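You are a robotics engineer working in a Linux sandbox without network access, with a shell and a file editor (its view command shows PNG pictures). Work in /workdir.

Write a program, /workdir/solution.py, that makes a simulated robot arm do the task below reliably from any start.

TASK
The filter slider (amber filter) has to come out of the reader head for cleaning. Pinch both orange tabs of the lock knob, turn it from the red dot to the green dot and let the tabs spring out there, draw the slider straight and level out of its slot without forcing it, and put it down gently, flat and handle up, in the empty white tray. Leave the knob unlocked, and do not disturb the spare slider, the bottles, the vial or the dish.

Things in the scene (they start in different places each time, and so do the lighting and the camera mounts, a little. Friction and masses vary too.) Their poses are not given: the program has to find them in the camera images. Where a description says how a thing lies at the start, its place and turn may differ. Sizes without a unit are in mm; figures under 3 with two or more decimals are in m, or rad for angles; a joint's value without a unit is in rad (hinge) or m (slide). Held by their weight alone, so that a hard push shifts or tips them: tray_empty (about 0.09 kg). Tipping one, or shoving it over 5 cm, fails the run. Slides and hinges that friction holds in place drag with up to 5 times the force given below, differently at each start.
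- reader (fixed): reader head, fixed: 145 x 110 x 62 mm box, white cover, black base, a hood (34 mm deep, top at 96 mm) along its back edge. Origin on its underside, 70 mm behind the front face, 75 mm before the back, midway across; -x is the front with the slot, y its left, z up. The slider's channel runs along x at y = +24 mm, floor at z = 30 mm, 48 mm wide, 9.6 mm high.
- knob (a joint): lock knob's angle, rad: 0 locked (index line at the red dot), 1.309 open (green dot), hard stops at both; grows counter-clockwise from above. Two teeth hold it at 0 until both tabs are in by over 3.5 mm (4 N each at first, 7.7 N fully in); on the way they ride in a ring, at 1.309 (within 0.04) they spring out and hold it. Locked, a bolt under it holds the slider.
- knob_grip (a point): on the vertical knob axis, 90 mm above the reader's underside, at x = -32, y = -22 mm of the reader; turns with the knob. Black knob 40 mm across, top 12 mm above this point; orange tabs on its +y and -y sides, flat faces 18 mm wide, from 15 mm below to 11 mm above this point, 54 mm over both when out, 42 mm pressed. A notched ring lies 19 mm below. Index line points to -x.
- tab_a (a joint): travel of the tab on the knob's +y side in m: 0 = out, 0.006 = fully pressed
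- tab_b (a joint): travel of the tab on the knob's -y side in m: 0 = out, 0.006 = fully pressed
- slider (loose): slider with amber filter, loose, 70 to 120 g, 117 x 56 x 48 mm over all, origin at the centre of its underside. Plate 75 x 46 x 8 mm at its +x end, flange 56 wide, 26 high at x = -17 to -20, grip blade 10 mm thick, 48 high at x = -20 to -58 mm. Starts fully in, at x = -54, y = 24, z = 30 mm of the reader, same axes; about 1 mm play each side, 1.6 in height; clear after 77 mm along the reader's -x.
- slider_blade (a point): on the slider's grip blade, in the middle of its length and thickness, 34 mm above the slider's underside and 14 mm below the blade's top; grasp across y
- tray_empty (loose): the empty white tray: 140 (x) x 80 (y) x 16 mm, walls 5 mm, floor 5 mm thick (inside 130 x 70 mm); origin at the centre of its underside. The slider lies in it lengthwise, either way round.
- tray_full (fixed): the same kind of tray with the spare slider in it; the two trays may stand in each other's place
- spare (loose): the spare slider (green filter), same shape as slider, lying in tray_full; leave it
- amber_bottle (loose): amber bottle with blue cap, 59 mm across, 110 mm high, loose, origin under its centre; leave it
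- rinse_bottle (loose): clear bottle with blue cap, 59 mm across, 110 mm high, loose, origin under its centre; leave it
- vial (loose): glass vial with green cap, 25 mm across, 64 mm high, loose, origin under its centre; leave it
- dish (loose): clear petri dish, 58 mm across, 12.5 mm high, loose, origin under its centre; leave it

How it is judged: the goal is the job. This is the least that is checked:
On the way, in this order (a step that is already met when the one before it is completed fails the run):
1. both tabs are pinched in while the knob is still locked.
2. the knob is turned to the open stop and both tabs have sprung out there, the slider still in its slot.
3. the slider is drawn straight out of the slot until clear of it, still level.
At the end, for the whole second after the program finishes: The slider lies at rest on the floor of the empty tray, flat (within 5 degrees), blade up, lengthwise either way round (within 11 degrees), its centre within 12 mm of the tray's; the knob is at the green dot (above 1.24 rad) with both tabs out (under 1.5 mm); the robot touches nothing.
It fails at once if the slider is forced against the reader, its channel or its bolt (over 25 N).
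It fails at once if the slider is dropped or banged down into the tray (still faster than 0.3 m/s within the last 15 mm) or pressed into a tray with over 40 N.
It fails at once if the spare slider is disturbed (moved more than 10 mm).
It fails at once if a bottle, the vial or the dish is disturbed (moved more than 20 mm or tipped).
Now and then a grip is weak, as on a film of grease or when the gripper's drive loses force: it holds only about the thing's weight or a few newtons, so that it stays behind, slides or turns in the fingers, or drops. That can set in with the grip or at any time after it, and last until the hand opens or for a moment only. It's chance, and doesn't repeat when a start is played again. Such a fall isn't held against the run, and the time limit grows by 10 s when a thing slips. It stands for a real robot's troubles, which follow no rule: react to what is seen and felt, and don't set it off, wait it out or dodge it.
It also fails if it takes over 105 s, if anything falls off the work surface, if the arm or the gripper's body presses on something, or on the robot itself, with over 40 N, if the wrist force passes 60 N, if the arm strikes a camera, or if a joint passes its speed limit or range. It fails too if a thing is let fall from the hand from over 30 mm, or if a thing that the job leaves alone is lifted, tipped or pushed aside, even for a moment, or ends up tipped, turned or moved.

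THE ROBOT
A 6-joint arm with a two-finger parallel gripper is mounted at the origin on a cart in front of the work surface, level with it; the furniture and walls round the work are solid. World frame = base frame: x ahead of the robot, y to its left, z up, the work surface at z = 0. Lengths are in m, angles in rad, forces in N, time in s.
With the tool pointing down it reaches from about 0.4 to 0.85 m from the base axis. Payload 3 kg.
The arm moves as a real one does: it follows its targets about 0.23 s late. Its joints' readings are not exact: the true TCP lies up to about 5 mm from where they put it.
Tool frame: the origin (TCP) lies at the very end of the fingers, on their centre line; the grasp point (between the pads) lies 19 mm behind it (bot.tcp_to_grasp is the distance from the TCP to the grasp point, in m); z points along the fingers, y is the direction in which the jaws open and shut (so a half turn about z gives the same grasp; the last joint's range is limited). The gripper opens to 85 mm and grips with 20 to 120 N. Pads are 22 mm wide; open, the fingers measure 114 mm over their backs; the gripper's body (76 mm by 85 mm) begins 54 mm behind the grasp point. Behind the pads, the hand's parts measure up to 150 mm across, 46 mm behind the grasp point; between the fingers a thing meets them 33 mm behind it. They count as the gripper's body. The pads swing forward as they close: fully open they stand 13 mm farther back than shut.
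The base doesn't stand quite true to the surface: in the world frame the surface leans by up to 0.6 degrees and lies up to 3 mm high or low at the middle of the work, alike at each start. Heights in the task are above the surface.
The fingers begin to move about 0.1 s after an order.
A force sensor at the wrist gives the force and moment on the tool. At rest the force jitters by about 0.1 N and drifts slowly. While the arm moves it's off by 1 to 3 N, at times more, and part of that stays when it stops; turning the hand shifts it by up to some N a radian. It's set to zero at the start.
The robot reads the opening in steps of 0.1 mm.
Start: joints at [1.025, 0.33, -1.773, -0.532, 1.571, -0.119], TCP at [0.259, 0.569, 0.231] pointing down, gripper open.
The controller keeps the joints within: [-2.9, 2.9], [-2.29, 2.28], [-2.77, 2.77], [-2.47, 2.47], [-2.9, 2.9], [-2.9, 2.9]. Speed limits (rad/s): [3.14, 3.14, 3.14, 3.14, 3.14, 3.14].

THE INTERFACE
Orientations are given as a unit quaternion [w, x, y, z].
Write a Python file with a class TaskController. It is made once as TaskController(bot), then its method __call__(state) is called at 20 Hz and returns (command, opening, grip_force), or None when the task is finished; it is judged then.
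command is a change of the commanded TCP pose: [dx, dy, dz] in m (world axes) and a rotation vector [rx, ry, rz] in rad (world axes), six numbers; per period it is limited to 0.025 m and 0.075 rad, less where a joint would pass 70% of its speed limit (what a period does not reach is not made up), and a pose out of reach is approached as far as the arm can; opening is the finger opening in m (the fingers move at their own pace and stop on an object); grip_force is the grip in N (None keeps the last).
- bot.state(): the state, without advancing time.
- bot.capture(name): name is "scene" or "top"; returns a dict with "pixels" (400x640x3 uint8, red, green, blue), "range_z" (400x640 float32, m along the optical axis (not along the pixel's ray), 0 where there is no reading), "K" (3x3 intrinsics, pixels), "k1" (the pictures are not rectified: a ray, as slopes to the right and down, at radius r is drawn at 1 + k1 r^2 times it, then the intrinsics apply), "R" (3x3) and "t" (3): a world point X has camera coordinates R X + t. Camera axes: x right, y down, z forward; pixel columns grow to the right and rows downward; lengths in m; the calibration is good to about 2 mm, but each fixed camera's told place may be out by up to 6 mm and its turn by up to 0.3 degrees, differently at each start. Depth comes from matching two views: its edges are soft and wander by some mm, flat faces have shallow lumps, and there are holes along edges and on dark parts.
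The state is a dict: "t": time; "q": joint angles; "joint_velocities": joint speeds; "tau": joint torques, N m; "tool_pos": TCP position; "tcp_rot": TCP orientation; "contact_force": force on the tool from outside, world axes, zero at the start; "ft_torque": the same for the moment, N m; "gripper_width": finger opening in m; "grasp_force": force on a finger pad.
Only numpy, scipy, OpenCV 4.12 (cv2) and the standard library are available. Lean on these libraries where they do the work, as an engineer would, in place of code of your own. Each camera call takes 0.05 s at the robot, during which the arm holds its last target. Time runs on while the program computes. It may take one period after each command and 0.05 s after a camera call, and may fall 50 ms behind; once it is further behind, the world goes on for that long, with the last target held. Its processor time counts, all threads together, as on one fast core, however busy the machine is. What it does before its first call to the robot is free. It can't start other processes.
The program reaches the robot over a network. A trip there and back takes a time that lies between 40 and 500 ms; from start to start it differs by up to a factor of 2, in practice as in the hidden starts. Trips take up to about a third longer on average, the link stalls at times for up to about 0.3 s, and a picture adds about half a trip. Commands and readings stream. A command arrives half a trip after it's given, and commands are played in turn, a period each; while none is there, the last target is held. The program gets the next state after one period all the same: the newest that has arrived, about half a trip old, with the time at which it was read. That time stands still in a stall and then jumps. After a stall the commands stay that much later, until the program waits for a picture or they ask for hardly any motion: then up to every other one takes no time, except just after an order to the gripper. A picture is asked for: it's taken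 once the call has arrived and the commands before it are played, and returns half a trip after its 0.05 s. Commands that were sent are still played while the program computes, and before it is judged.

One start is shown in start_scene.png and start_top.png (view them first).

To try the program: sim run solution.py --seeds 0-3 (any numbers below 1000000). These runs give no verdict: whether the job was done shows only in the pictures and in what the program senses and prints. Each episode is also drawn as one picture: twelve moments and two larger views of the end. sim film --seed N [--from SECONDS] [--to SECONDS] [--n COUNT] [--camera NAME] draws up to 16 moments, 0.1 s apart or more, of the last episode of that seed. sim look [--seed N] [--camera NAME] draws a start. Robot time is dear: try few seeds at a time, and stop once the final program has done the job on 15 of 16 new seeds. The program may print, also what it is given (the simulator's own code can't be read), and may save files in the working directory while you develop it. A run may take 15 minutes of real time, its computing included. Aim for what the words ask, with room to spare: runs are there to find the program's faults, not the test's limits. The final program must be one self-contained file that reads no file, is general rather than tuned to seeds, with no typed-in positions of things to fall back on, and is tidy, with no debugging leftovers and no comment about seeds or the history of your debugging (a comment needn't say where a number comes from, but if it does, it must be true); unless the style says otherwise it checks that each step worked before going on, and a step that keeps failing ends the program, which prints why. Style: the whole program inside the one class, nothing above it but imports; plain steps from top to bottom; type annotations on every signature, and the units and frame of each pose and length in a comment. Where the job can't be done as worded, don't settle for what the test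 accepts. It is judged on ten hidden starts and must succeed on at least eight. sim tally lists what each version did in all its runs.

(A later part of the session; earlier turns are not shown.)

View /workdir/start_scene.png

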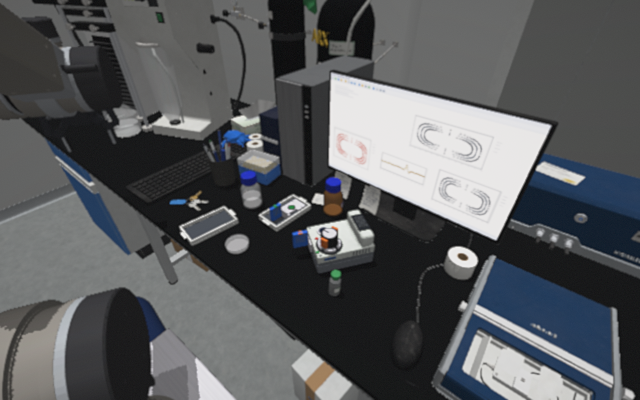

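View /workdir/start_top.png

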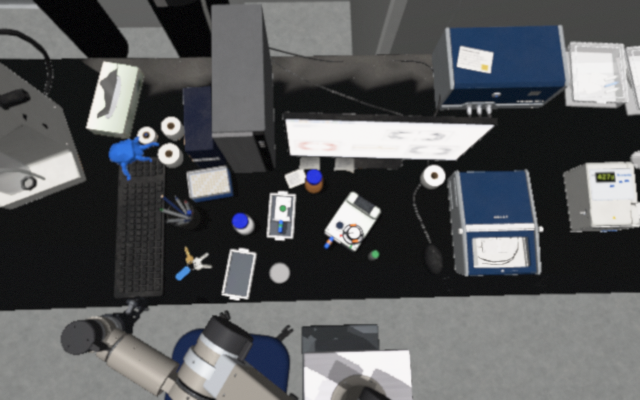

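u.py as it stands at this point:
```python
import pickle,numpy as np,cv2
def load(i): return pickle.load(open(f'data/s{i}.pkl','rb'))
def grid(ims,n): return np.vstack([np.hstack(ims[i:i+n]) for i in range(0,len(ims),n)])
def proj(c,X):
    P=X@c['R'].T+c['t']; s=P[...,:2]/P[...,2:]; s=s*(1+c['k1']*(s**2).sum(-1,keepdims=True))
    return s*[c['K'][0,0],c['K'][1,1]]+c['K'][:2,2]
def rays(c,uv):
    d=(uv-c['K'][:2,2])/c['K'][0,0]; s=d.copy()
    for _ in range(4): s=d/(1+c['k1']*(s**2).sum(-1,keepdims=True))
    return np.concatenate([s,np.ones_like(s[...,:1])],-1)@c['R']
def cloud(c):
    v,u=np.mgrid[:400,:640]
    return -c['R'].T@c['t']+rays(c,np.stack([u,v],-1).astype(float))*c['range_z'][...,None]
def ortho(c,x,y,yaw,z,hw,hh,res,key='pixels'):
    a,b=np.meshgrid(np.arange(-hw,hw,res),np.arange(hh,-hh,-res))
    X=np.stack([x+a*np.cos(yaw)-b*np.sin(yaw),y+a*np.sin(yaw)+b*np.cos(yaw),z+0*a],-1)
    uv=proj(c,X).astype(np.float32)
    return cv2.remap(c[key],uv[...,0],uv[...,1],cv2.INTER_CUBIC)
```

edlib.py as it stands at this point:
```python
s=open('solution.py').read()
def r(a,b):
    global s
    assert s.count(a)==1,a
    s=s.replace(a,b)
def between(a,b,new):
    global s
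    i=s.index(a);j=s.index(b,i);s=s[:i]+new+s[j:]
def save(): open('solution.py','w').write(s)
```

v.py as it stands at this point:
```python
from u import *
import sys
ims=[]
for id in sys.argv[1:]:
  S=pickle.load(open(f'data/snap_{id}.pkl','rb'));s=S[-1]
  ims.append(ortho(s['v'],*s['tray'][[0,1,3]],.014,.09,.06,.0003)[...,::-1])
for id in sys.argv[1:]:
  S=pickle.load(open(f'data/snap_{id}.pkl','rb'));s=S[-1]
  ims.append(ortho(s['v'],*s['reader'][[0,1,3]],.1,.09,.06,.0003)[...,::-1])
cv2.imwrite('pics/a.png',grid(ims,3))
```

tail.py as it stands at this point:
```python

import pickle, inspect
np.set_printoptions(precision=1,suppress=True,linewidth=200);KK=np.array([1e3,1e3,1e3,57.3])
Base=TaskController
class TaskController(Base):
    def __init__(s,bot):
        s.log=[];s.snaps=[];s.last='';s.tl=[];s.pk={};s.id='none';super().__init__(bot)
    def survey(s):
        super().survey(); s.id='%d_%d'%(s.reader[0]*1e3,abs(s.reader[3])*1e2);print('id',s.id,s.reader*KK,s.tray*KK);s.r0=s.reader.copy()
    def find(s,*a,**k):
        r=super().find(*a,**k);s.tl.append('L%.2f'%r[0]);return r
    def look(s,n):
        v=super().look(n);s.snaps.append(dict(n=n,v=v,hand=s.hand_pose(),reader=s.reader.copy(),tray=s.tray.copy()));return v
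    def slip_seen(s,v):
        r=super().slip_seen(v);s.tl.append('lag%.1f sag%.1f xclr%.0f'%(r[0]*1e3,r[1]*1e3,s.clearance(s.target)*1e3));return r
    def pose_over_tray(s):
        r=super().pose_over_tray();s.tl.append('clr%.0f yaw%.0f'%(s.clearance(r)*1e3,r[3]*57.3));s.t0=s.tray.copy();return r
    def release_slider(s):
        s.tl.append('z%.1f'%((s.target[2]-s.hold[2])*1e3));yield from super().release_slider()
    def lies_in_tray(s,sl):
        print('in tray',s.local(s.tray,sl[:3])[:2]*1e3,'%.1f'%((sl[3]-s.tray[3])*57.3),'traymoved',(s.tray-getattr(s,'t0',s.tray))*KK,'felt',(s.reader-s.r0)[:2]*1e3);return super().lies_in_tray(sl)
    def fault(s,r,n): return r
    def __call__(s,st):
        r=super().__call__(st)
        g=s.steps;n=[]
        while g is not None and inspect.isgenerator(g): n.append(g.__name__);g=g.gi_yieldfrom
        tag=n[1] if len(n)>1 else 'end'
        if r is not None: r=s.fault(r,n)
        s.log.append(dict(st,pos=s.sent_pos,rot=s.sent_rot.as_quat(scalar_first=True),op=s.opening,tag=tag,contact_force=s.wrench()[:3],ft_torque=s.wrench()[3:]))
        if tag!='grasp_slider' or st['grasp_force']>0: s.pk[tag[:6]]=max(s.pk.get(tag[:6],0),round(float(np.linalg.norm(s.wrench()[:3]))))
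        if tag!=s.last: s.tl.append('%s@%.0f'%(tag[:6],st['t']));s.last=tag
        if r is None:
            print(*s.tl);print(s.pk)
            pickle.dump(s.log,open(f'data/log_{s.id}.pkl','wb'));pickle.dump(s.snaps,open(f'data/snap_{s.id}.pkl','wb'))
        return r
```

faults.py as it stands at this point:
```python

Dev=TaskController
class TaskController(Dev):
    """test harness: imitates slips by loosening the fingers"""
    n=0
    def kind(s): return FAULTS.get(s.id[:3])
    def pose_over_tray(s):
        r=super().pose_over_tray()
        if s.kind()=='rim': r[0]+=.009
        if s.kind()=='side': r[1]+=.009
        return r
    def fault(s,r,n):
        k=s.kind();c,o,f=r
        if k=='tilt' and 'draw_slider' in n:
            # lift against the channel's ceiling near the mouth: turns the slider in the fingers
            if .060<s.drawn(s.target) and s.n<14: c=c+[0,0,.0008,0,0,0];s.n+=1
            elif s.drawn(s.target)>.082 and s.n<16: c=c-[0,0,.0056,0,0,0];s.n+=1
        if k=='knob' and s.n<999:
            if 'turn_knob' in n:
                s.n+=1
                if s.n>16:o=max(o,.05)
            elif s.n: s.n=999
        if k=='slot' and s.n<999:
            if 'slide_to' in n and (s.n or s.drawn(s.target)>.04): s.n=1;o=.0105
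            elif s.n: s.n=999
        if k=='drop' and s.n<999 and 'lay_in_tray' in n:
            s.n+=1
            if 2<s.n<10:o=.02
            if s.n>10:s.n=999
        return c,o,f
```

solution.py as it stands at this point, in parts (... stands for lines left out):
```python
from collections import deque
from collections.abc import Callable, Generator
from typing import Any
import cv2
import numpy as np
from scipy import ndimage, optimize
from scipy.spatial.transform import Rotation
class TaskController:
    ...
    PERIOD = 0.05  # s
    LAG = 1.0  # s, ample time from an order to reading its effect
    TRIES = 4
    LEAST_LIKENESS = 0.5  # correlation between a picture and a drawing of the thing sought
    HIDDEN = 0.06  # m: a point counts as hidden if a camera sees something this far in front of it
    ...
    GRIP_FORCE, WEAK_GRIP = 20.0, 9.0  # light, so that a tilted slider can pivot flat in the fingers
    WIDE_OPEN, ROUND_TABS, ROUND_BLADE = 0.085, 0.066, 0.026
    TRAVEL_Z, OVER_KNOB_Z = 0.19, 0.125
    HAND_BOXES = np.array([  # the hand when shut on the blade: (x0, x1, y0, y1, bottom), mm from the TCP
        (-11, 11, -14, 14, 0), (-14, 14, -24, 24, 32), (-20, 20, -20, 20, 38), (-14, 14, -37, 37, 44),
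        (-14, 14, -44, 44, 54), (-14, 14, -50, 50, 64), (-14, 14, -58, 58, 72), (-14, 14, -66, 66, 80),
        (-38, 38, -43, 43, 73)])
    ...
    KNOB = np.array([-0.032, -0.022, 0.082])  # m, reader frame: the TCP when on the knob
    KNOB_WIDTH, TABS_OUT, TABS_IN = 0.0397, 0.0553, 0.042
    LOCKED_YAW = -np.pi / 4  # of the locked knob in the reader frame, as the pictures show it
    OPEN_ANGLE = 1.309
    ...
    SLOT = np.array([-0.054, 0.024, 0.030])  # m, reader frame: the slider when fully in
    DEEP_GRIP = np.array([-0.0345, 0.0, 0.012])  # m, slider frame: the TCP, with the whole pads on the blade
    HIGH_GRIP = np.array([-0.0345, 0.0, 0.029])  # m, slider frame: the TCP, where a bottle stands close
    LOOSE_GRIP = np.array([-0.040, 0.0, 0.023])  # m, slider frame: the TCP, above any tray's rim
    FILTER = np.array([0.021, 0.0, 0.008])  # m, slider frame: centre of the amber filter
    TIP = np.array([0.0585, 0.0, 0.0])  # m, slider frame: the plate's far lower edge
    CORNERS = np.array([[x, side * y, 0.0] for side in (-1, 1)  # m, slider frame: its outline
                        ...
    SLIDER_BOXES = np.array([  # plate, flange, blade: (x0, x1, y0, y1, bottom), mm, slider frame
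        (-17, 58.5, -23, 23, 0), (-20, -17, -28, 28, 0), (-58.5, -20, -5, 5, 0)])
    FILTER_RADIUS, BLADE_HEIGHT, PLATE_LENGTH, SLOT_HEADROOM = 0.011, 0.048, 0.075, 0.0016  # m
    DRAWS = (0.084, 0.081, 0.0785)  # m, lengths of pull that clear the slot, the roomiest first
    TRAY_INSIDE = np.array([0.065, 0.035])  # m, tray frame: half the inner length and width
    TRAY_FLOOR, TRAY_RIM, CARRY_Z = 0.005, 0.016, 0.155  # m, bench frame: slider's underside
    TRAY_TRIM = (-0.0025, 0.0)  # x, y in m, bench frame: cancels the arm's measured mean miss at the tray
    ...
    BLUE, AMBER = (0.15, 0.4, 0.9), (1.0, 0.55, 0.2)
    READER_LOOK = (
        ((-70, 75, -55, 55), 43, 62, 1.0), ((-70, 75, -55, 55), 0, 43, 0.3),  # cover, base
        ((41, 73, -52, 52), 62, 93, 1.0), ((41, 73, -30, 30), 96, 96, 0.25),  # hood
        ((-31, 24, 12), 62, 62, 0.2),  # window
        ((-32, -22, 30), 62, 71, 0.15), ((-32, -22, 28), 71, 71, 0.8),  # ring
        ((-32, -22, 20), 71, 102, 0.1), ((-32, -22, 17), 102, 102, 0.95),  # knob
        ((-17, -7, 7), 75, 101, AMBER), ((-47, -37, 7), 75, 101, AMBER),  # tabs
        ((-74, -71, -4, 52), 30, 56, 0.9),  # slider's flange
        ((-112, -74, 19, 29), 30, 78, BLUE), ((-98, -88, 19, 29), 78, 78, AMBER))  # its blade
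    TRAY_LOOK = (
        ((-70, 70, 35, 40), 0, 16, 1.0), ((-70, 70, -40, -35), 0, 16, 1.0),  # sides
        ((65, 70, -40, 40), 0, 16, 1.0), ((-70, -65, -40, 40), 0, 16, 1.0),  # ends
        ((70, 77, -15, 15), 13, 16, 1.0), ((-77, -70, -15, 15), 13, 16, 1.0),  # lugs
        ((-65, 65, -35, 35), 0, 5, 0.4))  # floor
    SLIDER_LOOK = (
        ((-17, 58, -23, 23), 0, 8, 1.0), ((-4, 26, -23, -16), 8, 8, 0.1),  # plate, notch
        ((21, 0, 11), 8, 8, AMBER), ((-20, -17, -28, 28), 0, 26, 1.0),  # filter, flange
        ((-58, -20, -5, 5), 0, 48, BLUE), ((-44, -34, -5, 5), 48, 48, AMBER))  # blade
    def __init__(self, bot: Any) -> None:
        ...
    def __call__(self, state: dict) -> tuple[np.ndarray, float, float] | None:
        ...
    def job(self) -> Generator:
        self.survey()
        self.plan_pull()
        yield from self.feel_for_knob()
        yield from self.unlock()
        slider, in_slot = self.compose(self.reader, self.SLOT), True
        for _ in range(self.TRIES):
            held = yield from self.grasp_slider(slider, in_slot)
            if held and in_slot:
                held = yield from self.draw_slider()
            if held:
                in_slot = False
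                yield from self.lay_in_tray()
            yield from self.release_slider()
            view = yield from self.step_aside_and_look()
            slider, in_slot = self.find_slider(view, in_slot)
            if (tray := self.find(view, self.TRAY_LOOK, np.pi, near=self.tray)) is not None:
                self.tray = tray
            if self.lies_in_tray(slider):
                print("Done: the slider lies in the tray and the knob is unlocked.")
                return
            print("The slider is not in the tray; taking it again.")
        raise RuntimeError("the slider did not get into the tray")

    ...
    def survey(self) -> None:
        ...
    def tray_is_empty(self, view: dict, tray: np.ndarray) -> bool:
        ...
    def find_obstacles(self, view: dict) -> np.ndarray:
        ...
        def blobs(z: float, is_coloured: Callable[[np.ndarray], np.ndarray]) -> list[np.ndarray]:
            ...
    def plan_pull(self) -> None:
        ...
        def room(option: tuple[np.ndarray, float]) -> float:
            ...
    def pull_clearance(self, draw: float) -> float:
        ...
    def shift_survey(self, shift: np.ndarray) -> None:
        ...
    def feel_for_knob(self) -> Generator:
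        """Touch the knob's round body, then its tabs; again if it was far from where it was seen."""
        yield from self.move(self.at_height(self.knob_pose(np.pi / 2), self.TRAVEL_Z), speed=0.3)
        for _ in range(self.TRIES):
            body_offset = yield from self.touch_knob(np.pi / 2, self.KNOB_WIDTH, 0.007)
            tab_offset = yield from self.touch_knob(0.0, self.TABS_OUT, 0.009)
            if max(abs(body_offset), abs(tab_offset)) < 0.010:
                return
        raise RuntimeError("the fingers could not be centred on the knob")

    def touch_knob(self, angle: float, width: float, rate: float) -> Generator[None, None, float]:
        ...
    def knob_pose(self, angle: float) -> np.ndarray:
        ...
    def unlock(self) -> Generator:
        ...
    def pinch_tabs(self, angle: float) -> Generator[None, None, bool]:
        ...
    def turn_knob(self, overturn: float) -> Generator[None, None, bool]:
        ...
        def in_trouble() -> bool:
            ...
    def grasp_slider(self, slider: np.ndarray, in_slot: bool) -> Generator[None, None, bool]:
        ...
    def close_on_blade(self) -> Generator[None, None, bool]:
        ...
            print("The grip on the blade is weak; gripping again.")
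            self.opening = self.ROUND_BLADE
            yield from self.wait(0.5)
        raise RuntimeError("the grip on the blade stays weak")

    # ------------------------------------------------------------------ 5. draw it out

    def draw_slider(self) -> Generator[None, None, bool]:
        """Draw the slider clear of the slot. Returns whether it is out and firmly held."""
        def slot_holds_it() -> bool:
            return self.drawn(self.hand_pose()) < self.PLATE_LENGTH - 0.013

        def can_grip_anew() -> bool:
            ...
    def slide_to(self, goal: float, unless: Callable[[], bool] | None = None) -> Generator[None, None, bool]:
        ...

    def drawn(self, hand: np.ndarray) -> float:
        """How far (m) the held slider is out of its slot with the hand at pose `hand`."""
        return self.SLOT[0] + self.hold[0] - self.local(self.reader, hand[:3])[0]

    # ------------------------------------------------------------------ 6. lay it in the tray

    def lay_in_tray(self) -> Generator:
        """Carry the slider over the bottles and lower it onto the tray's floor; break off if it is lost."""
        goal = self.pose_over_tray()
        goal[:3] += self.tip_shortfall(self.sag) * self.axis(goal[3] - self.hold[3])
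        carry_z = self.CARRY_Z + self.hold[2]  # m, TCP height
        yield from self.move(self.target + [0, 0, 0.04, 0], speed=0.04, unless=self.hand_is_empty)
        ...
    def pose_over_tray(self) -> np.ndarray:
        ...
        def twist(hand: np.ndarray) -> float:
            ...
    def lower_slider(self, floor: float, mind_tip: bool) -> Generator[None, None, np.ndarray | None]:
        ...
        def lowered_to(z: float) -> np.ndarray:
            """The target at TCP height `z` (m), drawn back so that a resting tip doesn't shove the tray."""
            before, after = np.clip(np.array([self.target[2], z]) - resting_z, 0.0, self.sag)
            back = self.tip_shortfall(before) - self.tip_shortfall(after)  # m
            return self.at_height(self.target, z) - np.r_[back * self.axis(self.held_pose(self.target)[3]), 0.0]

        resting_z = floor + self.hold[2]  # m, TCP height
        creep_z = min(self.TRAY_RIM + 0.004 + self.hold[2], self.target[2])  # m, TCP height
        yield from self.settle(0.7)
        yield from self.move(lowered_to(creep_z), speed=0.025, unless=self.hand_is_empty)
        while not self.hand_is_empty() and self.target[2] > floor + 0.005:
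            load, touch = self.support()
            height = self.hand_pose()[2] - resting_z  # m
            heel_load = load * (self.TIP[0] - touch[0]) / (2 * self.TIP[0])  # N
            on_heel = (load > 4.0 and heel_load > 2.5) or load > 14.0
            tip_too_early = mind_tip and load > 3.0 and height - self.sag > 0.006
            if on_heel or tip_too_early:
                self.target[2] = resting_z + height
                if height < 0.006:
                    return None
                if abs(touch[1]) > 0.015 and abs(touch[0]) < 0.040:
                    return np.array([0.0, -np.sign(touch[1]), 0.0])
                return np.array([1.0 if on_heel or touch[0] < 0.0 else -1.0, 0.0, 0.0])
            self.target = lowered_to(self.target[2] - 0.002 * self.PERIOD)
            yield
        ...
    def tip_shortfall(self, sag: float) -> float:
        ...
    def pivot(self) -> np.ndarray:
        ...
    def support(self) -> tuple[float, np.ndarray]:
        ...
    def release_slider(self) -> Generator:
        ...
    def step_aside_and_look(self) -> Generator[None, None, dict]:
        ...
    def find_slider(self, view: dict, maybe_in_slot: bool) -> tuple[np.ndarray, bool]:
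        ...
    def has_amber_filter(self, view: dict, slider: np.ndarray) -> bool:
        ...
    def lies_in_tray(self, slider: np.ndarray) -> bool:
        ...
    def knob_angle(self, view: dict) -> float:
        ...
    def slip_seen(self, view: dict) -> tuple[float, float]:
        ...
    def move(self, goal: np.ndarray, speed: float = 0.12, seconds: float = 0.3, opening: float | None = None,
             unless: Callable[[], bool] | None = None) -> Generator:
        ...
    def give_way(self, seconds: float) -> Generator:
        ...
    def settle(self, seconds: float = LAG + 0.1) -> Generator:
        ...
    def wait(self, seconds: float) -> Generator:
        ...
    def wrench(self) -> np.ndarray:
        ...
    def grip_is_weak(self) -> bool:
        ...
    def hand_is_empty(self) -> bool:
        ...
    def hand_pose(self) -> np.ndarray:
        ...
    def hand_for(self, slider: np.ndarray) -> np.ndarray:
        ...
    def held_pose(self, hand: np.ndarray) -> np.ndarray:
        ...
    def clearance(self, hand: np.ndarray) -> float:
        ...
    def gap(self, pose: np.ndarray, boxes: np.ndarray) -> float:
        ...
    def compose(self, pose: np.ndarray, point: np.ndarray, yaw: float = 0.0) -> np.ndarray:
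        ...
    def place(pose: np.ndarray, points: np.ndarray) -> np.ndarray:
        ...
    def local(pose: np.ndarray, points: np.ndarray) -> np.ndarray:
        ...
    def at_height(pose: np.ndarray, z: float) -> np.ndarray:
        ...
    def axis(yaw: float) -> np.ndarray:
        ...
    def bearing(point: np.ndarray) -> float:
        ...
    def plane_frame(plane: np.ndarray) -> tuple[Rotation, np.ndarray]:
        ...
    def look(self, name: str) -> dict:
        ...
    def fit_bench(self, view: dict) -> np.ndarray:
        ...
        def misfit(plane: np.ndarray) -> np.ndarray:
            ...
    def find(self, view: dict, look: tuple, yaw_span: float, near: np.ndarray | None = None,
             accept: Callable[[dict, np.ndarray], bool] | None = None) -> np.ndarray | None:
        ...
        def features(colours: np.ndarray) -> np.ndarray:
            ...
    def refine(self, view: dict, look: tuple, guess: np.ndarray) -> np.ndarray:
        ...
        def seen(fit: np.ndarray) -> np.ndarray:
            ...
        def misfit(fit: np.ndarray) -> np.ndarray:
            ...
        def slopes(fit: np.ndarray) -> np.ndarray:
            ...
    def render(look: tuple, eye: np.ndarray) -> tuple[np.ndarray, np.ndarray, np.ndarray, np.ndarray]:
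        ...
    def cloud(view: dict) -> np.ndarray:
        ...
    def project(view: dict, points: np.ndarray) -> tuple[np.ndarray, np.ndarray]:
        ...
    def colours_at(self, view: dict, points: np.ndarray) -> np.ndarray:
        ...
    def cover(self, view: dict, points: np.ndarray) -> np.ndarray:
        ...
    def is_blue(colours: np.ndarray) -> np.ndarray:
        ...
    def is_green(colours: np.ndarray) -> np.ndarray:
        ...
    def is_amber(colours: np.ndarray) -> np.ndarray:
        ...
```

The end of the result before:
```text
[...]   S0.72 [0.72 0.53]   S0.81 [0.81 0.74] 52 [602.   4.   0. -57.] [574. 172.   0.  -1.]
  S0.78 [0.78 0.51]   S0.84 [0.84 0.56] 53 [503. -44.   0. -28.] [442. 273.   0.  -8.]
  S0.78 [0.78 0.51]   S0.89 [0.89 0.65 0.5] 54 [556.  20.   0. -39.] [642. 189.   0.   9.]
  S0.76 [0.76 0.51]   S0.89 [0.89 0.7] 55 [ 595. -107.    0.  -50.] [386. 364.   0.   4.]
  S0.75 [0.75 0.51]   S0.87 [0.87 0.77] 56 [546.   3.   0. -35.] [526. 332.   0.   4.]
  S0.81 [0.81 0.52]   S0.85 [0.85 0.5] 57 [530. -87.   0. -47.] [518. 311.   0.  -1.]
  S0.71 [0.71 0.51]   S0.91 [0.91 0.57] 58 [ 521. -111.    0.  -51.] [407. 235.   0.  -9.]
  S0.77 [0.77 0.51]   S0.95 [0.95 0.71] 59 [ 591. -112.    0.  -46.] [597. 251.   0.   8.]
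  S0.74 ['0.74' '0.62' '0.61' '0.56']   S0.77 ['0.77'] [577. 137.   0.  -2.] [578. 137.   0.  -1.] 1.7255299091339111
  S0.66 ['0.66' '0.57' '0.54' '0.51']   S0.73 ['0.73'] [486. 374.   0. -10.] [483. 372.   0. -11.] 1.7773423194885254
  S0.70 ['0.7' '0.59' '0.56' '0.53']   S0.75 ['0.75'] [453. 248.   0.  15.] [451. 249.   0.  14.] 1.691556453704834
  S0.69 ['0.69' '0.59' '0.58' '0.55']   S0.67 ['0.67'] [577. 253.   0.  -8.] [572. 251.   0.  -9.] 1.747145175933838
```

```bash
cd /workdir; cat > v6.py <<'E'
from u import *
from multiprocessing import Pool
from solution import TaskController as T
class Bot:
    def __init__(s,d):s.d=d
    def state(s):return s.d['st']
    def capture(s,n):return dict(s.d[n][0])
def one(i):
    p=T(Bot(load(i)));p.survey();rd=i in(20,25,52);q=p.reader if rd else p.tray
    im=ortho(p.look('top'),*q[[0,1,3]],.062 if rd else .016,.1,.07,.0005)[...,::-1].copy()
    if rd:cv2.rectangle(im,(60,30),(350,250),(0,0,255))
    else:cv2.rectangle(im,(200-135,140-75),(200+135,140+75),(0,0,255))
    return im
cv2.imwrite('pics/a.png',grid(Pool(4).map(one,[10,11,14,19,23,27,45,47,26,20,25,52]),4))
E
OPENBLAS_NUM_THREADS=1 python3 v6.py
python3 - <<'E'
t=open('tail.py').read()
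i=t.index('    def find(');j=t.index('    def look(')
t=t[:i]+"    def plan_pull(s):\n        super().plan_pull();s.tl.append('grip%.0f draw%.1f'%(s.slot_grip[2]*1e3,s.full_draw*1e3))\n"+t[j:]
open('tail.py','w').write(t)
E
cat solution.py tail.py > dev.py; for s in 6 18 23 26 29; do sim run dev.py --seeds $s | grep -v -e drawn -e '1 run' -e printed; done; sim tally | tail -2
```

View /workdir/pics/a.png

```text
seed 6: ran (61.88 s, 4.38 s of it while the program computed)
  peaks (forces smoothed over 0.04 s; joint_speed as a share of its limit): {'wrist_N': 22.91, 'joint_speed': 0.42}
    id 500_79 [ 500.7 -108.1    0.   -45.3] [449.2 248.2   0.   14.2]
    in tray [ 1.2 -1.1] 0.5 traymoved [-0.3 -0.6  0.   0. ] felt [2.7 1.2]
    Done: the slider lies in the tray and the knob is unlocked.
    clr62 yaw14 clr62 yaw14 clr62 yaw14 clr62 yaw14 clr62 yaw14 clr62 yaw14 clr62 yaw14 grip12 draw78.5 feel_f@0 unlock@18 grasp_@26 draw_s@33 lag1.6 sag0.0 xclr3 clr62 yaw14 lay_in@40 z6.0 releas@54 step_a@55 end@58
    {'feel_f': 23, 'unlock': 16, 'grasp_': 5, 'draw_s': 5, 'lay_in': 5, 'releas': 19, 'step_a': 2, 'end': 1}
seed 18: ran (61.22 s, 2.55 s of it while the program computed)
  peaks (forces smoothed over 0.04 s; joint_speed as a share of its limit): {'wrist_N': 17.51, 'joint_speed': 0.42}
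    id 575_95 [575.2  30.    0.  -55. ] [571.3 266.2   0.    9.4]
    in tray [2.5 1.3] 0.4 traymoved [-1.3 -0.9  0.   0. ] felt [0.9 1.7]
    Done: the slider lies in the tray and the knob is unlocked.
    clr39 yaw9 clr39 yaw9 clr39 yaw9 clr39 yaw9 clr39 yaw9 clr39 yaw9 clr39 yaw9 grip29 draw78.5 feel_f@0 unlock@17 grasp_@25 draw_s@32 lag-0.5 sag0.0 xclr4 clr39 yaw9 lay_in@39 z5.1 releas@54 step_a@55 end@58
    {'feel_f': 10, 'unlock': 19, 'grasp_': 4, 'draw_s': 4, 'lay_in': 8, 'releas': 19, 'step_a': 3, 'end': 1}
seed 23: ran (59.58 s, 2.88 s of it while the program computed)
  peaks (forces smoothed over 0.04 s; joint_speed as a share of its limit): {'wrist_N': 20.82, 'joint_speed': 0.42}
    id 518_94 [518.2 -37.8   0.  -54. ] [597.7 169.2   0.   -6.3]
    in tray [ 2.3 -1.1] -0.3 traymoved [-1.3 -0.4  0.  -0.3] felt [4.8 4. ]
    Done: the slider lies in the tray and the knob is unlocked.
    clr43 yaw-6 clr43 yaw-6 clr43 yaw-6 clr43 yaw-6 clr43 yaw-6 clr43 yaw-6 clr43 yaw-6 grip29 draw78.5 feel_f@0 unlock@16 grasp_@24 draw_s@31 lag-0.7 sag0.0 xclr7 clr43 yaw-6 lay_in@38 z5.5 releas@52 step_a@53 end@56
    {'feel_f': 20, 'unlock': 20, 'grasp_': 4, 'draw_s': 4, 'lay_in': 6, 'releas': 20, 'step_a': 3, 'end': 3}
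seed 26: ran (58.8 s, 2.45 s of it while the program computed)
  peaks (forces smoothed over 0.04 s; joint_speed as a share of its limit): {'wrist_N': 17.55, 'joint_speed': 0.41}
    id 492_61 [492.7  20.6   0.  -35.1] [629.1 169.4   0.   -6.5]
    in tray [2.7 0.2] 0.0 traymoved [-1.  -0.1  0.   0.2] felt [ 8.4 -2.2]
    Done: the slider lies in the tray and the knob is unlocked.
    clr50 yaw-7 clr50 yaw-7 clr50 yaw-7 clr50 yaw-7 clr50 yaw-7 clr50 yaw-7 clr50 yaw-7 grip12 draw84.0 feel_f@0 unlock@15 grasp_@23 draw_s@29 lag-0.3 sag0.0 xclr81 clr50 yaw-7 lay_in@37 z5.8 releas@51 step_a@53 end@56
    {'feel_f': 17, 'unlock': 13, 'grasp_': 3, 'draw_s': 7, 'lay_in': 11, 'releas': 19, 'step_a': 3, 'end': 1}
seed 29: ran (62.37 s, 2.9 s of it while the program computed)
  peaks (forces smoothed over 0.04 s; joint_speed as a share of its limit): {'wrist_N': 33.42, 'joint_speed': 0.42}
    id 551_85 [ 551.  -109.3    0.   -48.9] [544.6 139.9   0.    4.9]
    in tray [ 1.5 -0.3] 0.6 traymoved [-0.8 -0.1  0.   0. ] felt [0.  3.3]
    Done: the slider lies in the tray and the knob is unlocked.
    clr2 yaw5 clr2 yaw5 clr2 yaw5 clr10 yaw5 clr10 yaw5 clr10 yaw5 clr10 yaw5 grip29 draw84.0 feel_f@0 unlock@18 grasp_@26 draw_s@32 lag-1.2 sag0.0 xclr114 clr10 yaw5 lay_in@40 z5.6 releas@54 step_a@56 end@59
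    {'feel_f': 32, 'unlock': 15, 'grasp_': 4, 'draw_s': 4, 'lay_in': 6, 'releas': 22, 'step_a': 2, 'end': 2}
version 8, dev.py: 5 runs, on seeds 6,18,23,26,29; peak wrist force 33 N, highest fall 0 mm, largest shift of a thing to be left alone 0 mm
The program as it stands hasn't run.
```

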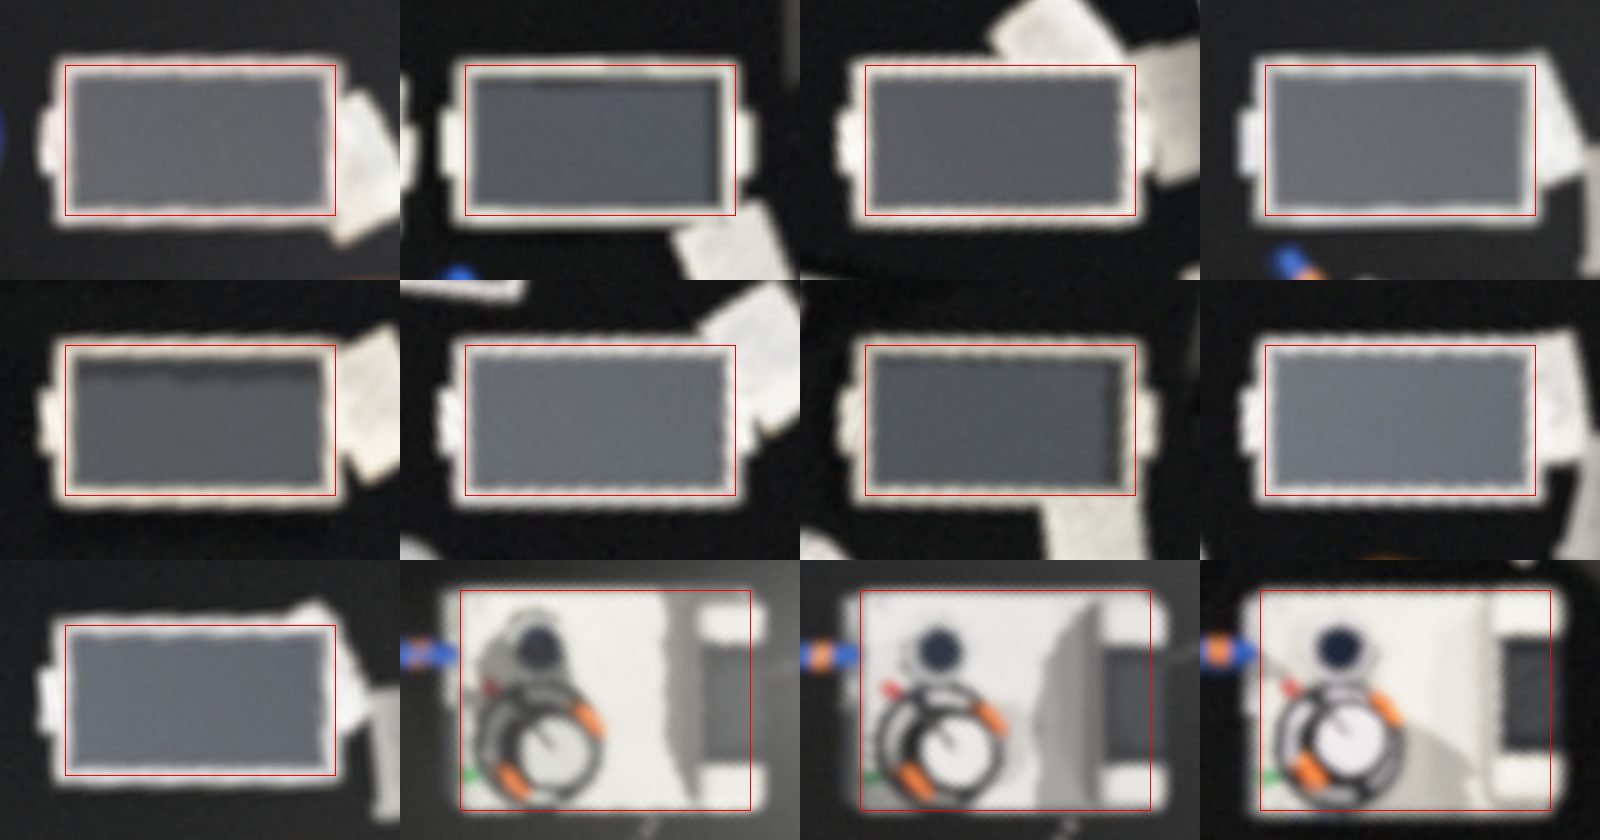

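```bash
cd /workdir; cat > ed.py <<'E'
from edlib import *
r("self.KNOB_WIDTH, 0.007","self.KNOB_WIDTH, 0.0055")
r("(load > 4.0 and heel_load > 2.5)","(load > 3.5 and heel_load > 2.2)")
r("                self.target[2] = resting_z + height\n","                self.target[2] = resting_z + height + 0.0003  # m; takes back what is still on its way\n")
r("            self.target = lowered_to(self.target[2] - 0.002 * self.PERIOD)\n","            speed = 0.002 if self.target[2] > resting_z + 0.003 else 0.0011  # m/s\n            self.target = lowered_to(self.target[2] - speed * self.PERIOD)\n")
save()
t=open('tail.py').read()
t=t.replace("s.tl.append('clr%.0f yaw%.0f'%(s.clearance(r)*1e3,r[3]*57.3));","")
open('tail.py','w').write(t)
E
python3 ed.py; cat > faults.py <<'E'

Dev=TaskController
class TaskController(Dev):
    """test harness: imitates slips by loosening the fingers"""
    n=0;mask=False
    def kind(s): return FAULTS.get(s.id[:3])
    def grip_is_weak(s): return super().grip_is_weak() and (not s.mask or s.hand_is_empty())
    def pose_over_tray(s):
        r=super().pose_over_tray()
        if s.kind()=='side': r[1]+=.009
        return r
    def fault(s,r,n):
        k=s.kind();c,o,f=r
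        if k=='tilt' and 'draw_slider' in n and 'slide_to' not in n and s.n<1: s.n+=1;o=.012;s.mask=True
        if k=='tilt2' and 'lay_in_tray' in n:
            s.n+=1
            if s.n==50:o=.012
        if k=='grease' and s.n<999:
            if 'slide_to' in n and s.drawn(s.target)>.03:
                s.n=1;s.mask=True
                if s.drawn(s.target)<.072:o=.0125
            elif s.n: s.n=999;s.mask=False
        if k=='drop' and 'lay_in_tray' in n:
            s.n+=1
            if s.n<8:o=.02
        if k=='drop2' and 'lay_in_tray' in n:
            s.n+=1
            if 45<s.n<52:o=.014
        return c,o,f
E
(cat solution.py tail.py faults.py; echo "FAULTS={'512':'side','587':'drop','526':'drop2','558':'grease','612':'tilt','555':'tilt2'}") > dev.py; sim run dev.py --seeds 0-5 | grep -v printed
```

```text
seed 0: ran (68.66 s, 2.69 s of it while the program computed)
  peaks (forces smoothed over 0.04 s; joint_speed as a share of its limit): {'wrist_N': 16.73, 'joint_speed': 0.42}
    id 512_99 [512.8  28.1   0.  -57.1] [453.2 257.    0.  -20.2]
    The slider touches above the tray's floor; moving over.
    in tray [-1.3  6.2] -1.0 traymoved [-0.9 -0.6  0.   0. ] felt [0.3 3.1]
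    Done: the slider lies in the tray and the knob is unlocked.
    grip12 draw84.0 feel_f@0 unlock@18 grasp_@26 draw_s@32 lag-1.6 sag0.0 xclr80 lay_in@40 z5.3 releas@61 step_a@62 end@65
    {'feel_f': 11, 'unlock': 17, 'grasp_': 3, 'draw_s': 3, 'lay_in': 12, 'releas': 12, 'step_a': 3, 'end': 2}
seed 1: ran (80.99 s, 4.14 s of it while the program computed)
  peaks (forces smoothed over 0.04 s; joint_speed as a share of its limit): {'wrist_N': 20.5, 'joint_speed': 0.41}
    id 587_48 [587.5 -89.4   0.  -27.6] [658.9 164.3   0.    1.5]
    in tray [-190.2 -165.6] -32.6 traymoved [ 0. -0.  0.  0.] felt [ 2.9 -2.3]
    The slider is not in the tray; taking it again.
    The slider touches above the tray's floor; moving over.
    in tray [ 0.7 -6.1] 1.7 traymoved [-0.8  0.   0.   0. ] felt [ 2.9 -2.3]
    Done: the slider lies in the tray and the knob is unlocked.
    grip12 draw84.0 feel_f@0 unlock@17 grasp_@25 draw_s@32 lag-1.6 sag0.0 xclr59 lay_in@39 z70.5 releas@41 step_a@42 grasp_@45 lay_in@53 z6.6 releas@73 step_a@75 end@78
    {'feel_f': 22, 'unlock': 19, 'grasp_': 4, 'draw_s': 4, 'lay_in': 8, 'releas': 12, 'step_a': 3, 'end': 1}
seed 2: ran (50.26 s, 3.03 s of it while the program computed)
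  peaks (forces smoothed over 0.04 s; joint_speed as a share of its limit): {'wrist_N': 20.46, 'joint_speed': 0.42}
    id 526_95 [ 526.3 -141.2    0.   -54.7] [507.7 366.4   0.  -14.1]
    Stopped: the slider is not to be seen lying handle up.
    grip12 draw84.0 feel_f@0 unlock@18 grasp_@26 draw_s@33 lag-0.1 sag0.0 xclr28 lay_in@40 z155.0 releas@44 step_a@45 end@47
    {'feel_f': 20, 'unlock': 14, 'grasp_': 3, 'draw_s': 3, 'lay_in': 3, 'releas': 1, 'step_a': 2, 'end': 1}
seed 3: ran (80.48 s, 3.0 s of it while the program computed)
  peaks (forces smoothed over 0.04 s; joint_speed as a share of its limit): {'wrist_N': 30.68, 'joint_speed': 0.42}
    id 558_67 [558.  -59.5   0.  -38.9] [524.5 304.5   0.    0.7]
    in tray [ -21.8 -291. ] -39.6 traymoved [2.7 3.1 0.  0. ] felt [2.7 3.1]
    The slider is not in the tray; taking it again.
    in tray [ 2.5 -0.5] 0.6 traymoved [-0.2 -0.5  0.   0. ] felt [2.7 3.1]
    Done: the slider lies in the tray and the knob is unlocked.
    grip12 draw84.0 feel_f@0 unlock@18 grasp_@26 draw_s@32 z30.8 releas@39 step_a@40 grasp_@43 draw_s@52 lag2.5 sag0.0 xclr71 lay_in@58 z6.8 releas@72 step_a@74 end@77
    {'feel_f': 32, 'unlock': 17, 'grasp_': 5, 'draw_s': 6, 'releas': 10, 'step_a': 3, 'lay_in': 4, 'end': 1}
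seed 4: stopped at 58.26 s: the force at the wrist passed 60 N (58.26 s, 2.12 s of it while the program computed)
  peaks (forces smoothed over 0.04 s; joint_speed as a share of its limit): {'wrist_N': 60.42, 'joint_speed': 0.42}
    id 612_96 [612.  -65.9   0.  -55.1] [572.8 136.1   0.   -1.3]
    The slider has slid 13 mm in the fingers; allowing for that.
    The slider has slid -4 mm in the fingers; allowing for that.
    The slider touches above the tray's floor; moving over.
seed 5: stopped at 47.29 s: the force at the wrist passed 60 N (47.29 s, 2.07 s of it while the program computed)
  peaks (forces smoothed over 0.04 s; joint_speed as a share of its limit): {'wrist_N': 61.41, 'joint_speed': 0.42}
    id 555_84 [555.9 -56.5   0.  -48.7] [480.5 370.9   0.  -10.8]
    The slider touches above the tray's floor; moving over.
seed 0 drawn, picture: /workdir/pics/film_85_0.png
seed 1 drawn, picture: /workdir/pics/film_85_1.png
seed 2 drawn, picture: /workdir/pics/film_85_2.png
seed 3 drawn, picture: /workdir/pics/film_85_3.png
seed 4 drawn, picture: /workdir/pics/film_85_4.png
seed 5 drawn, picture: /workdir/pics/film_85_5.png
6 run
```

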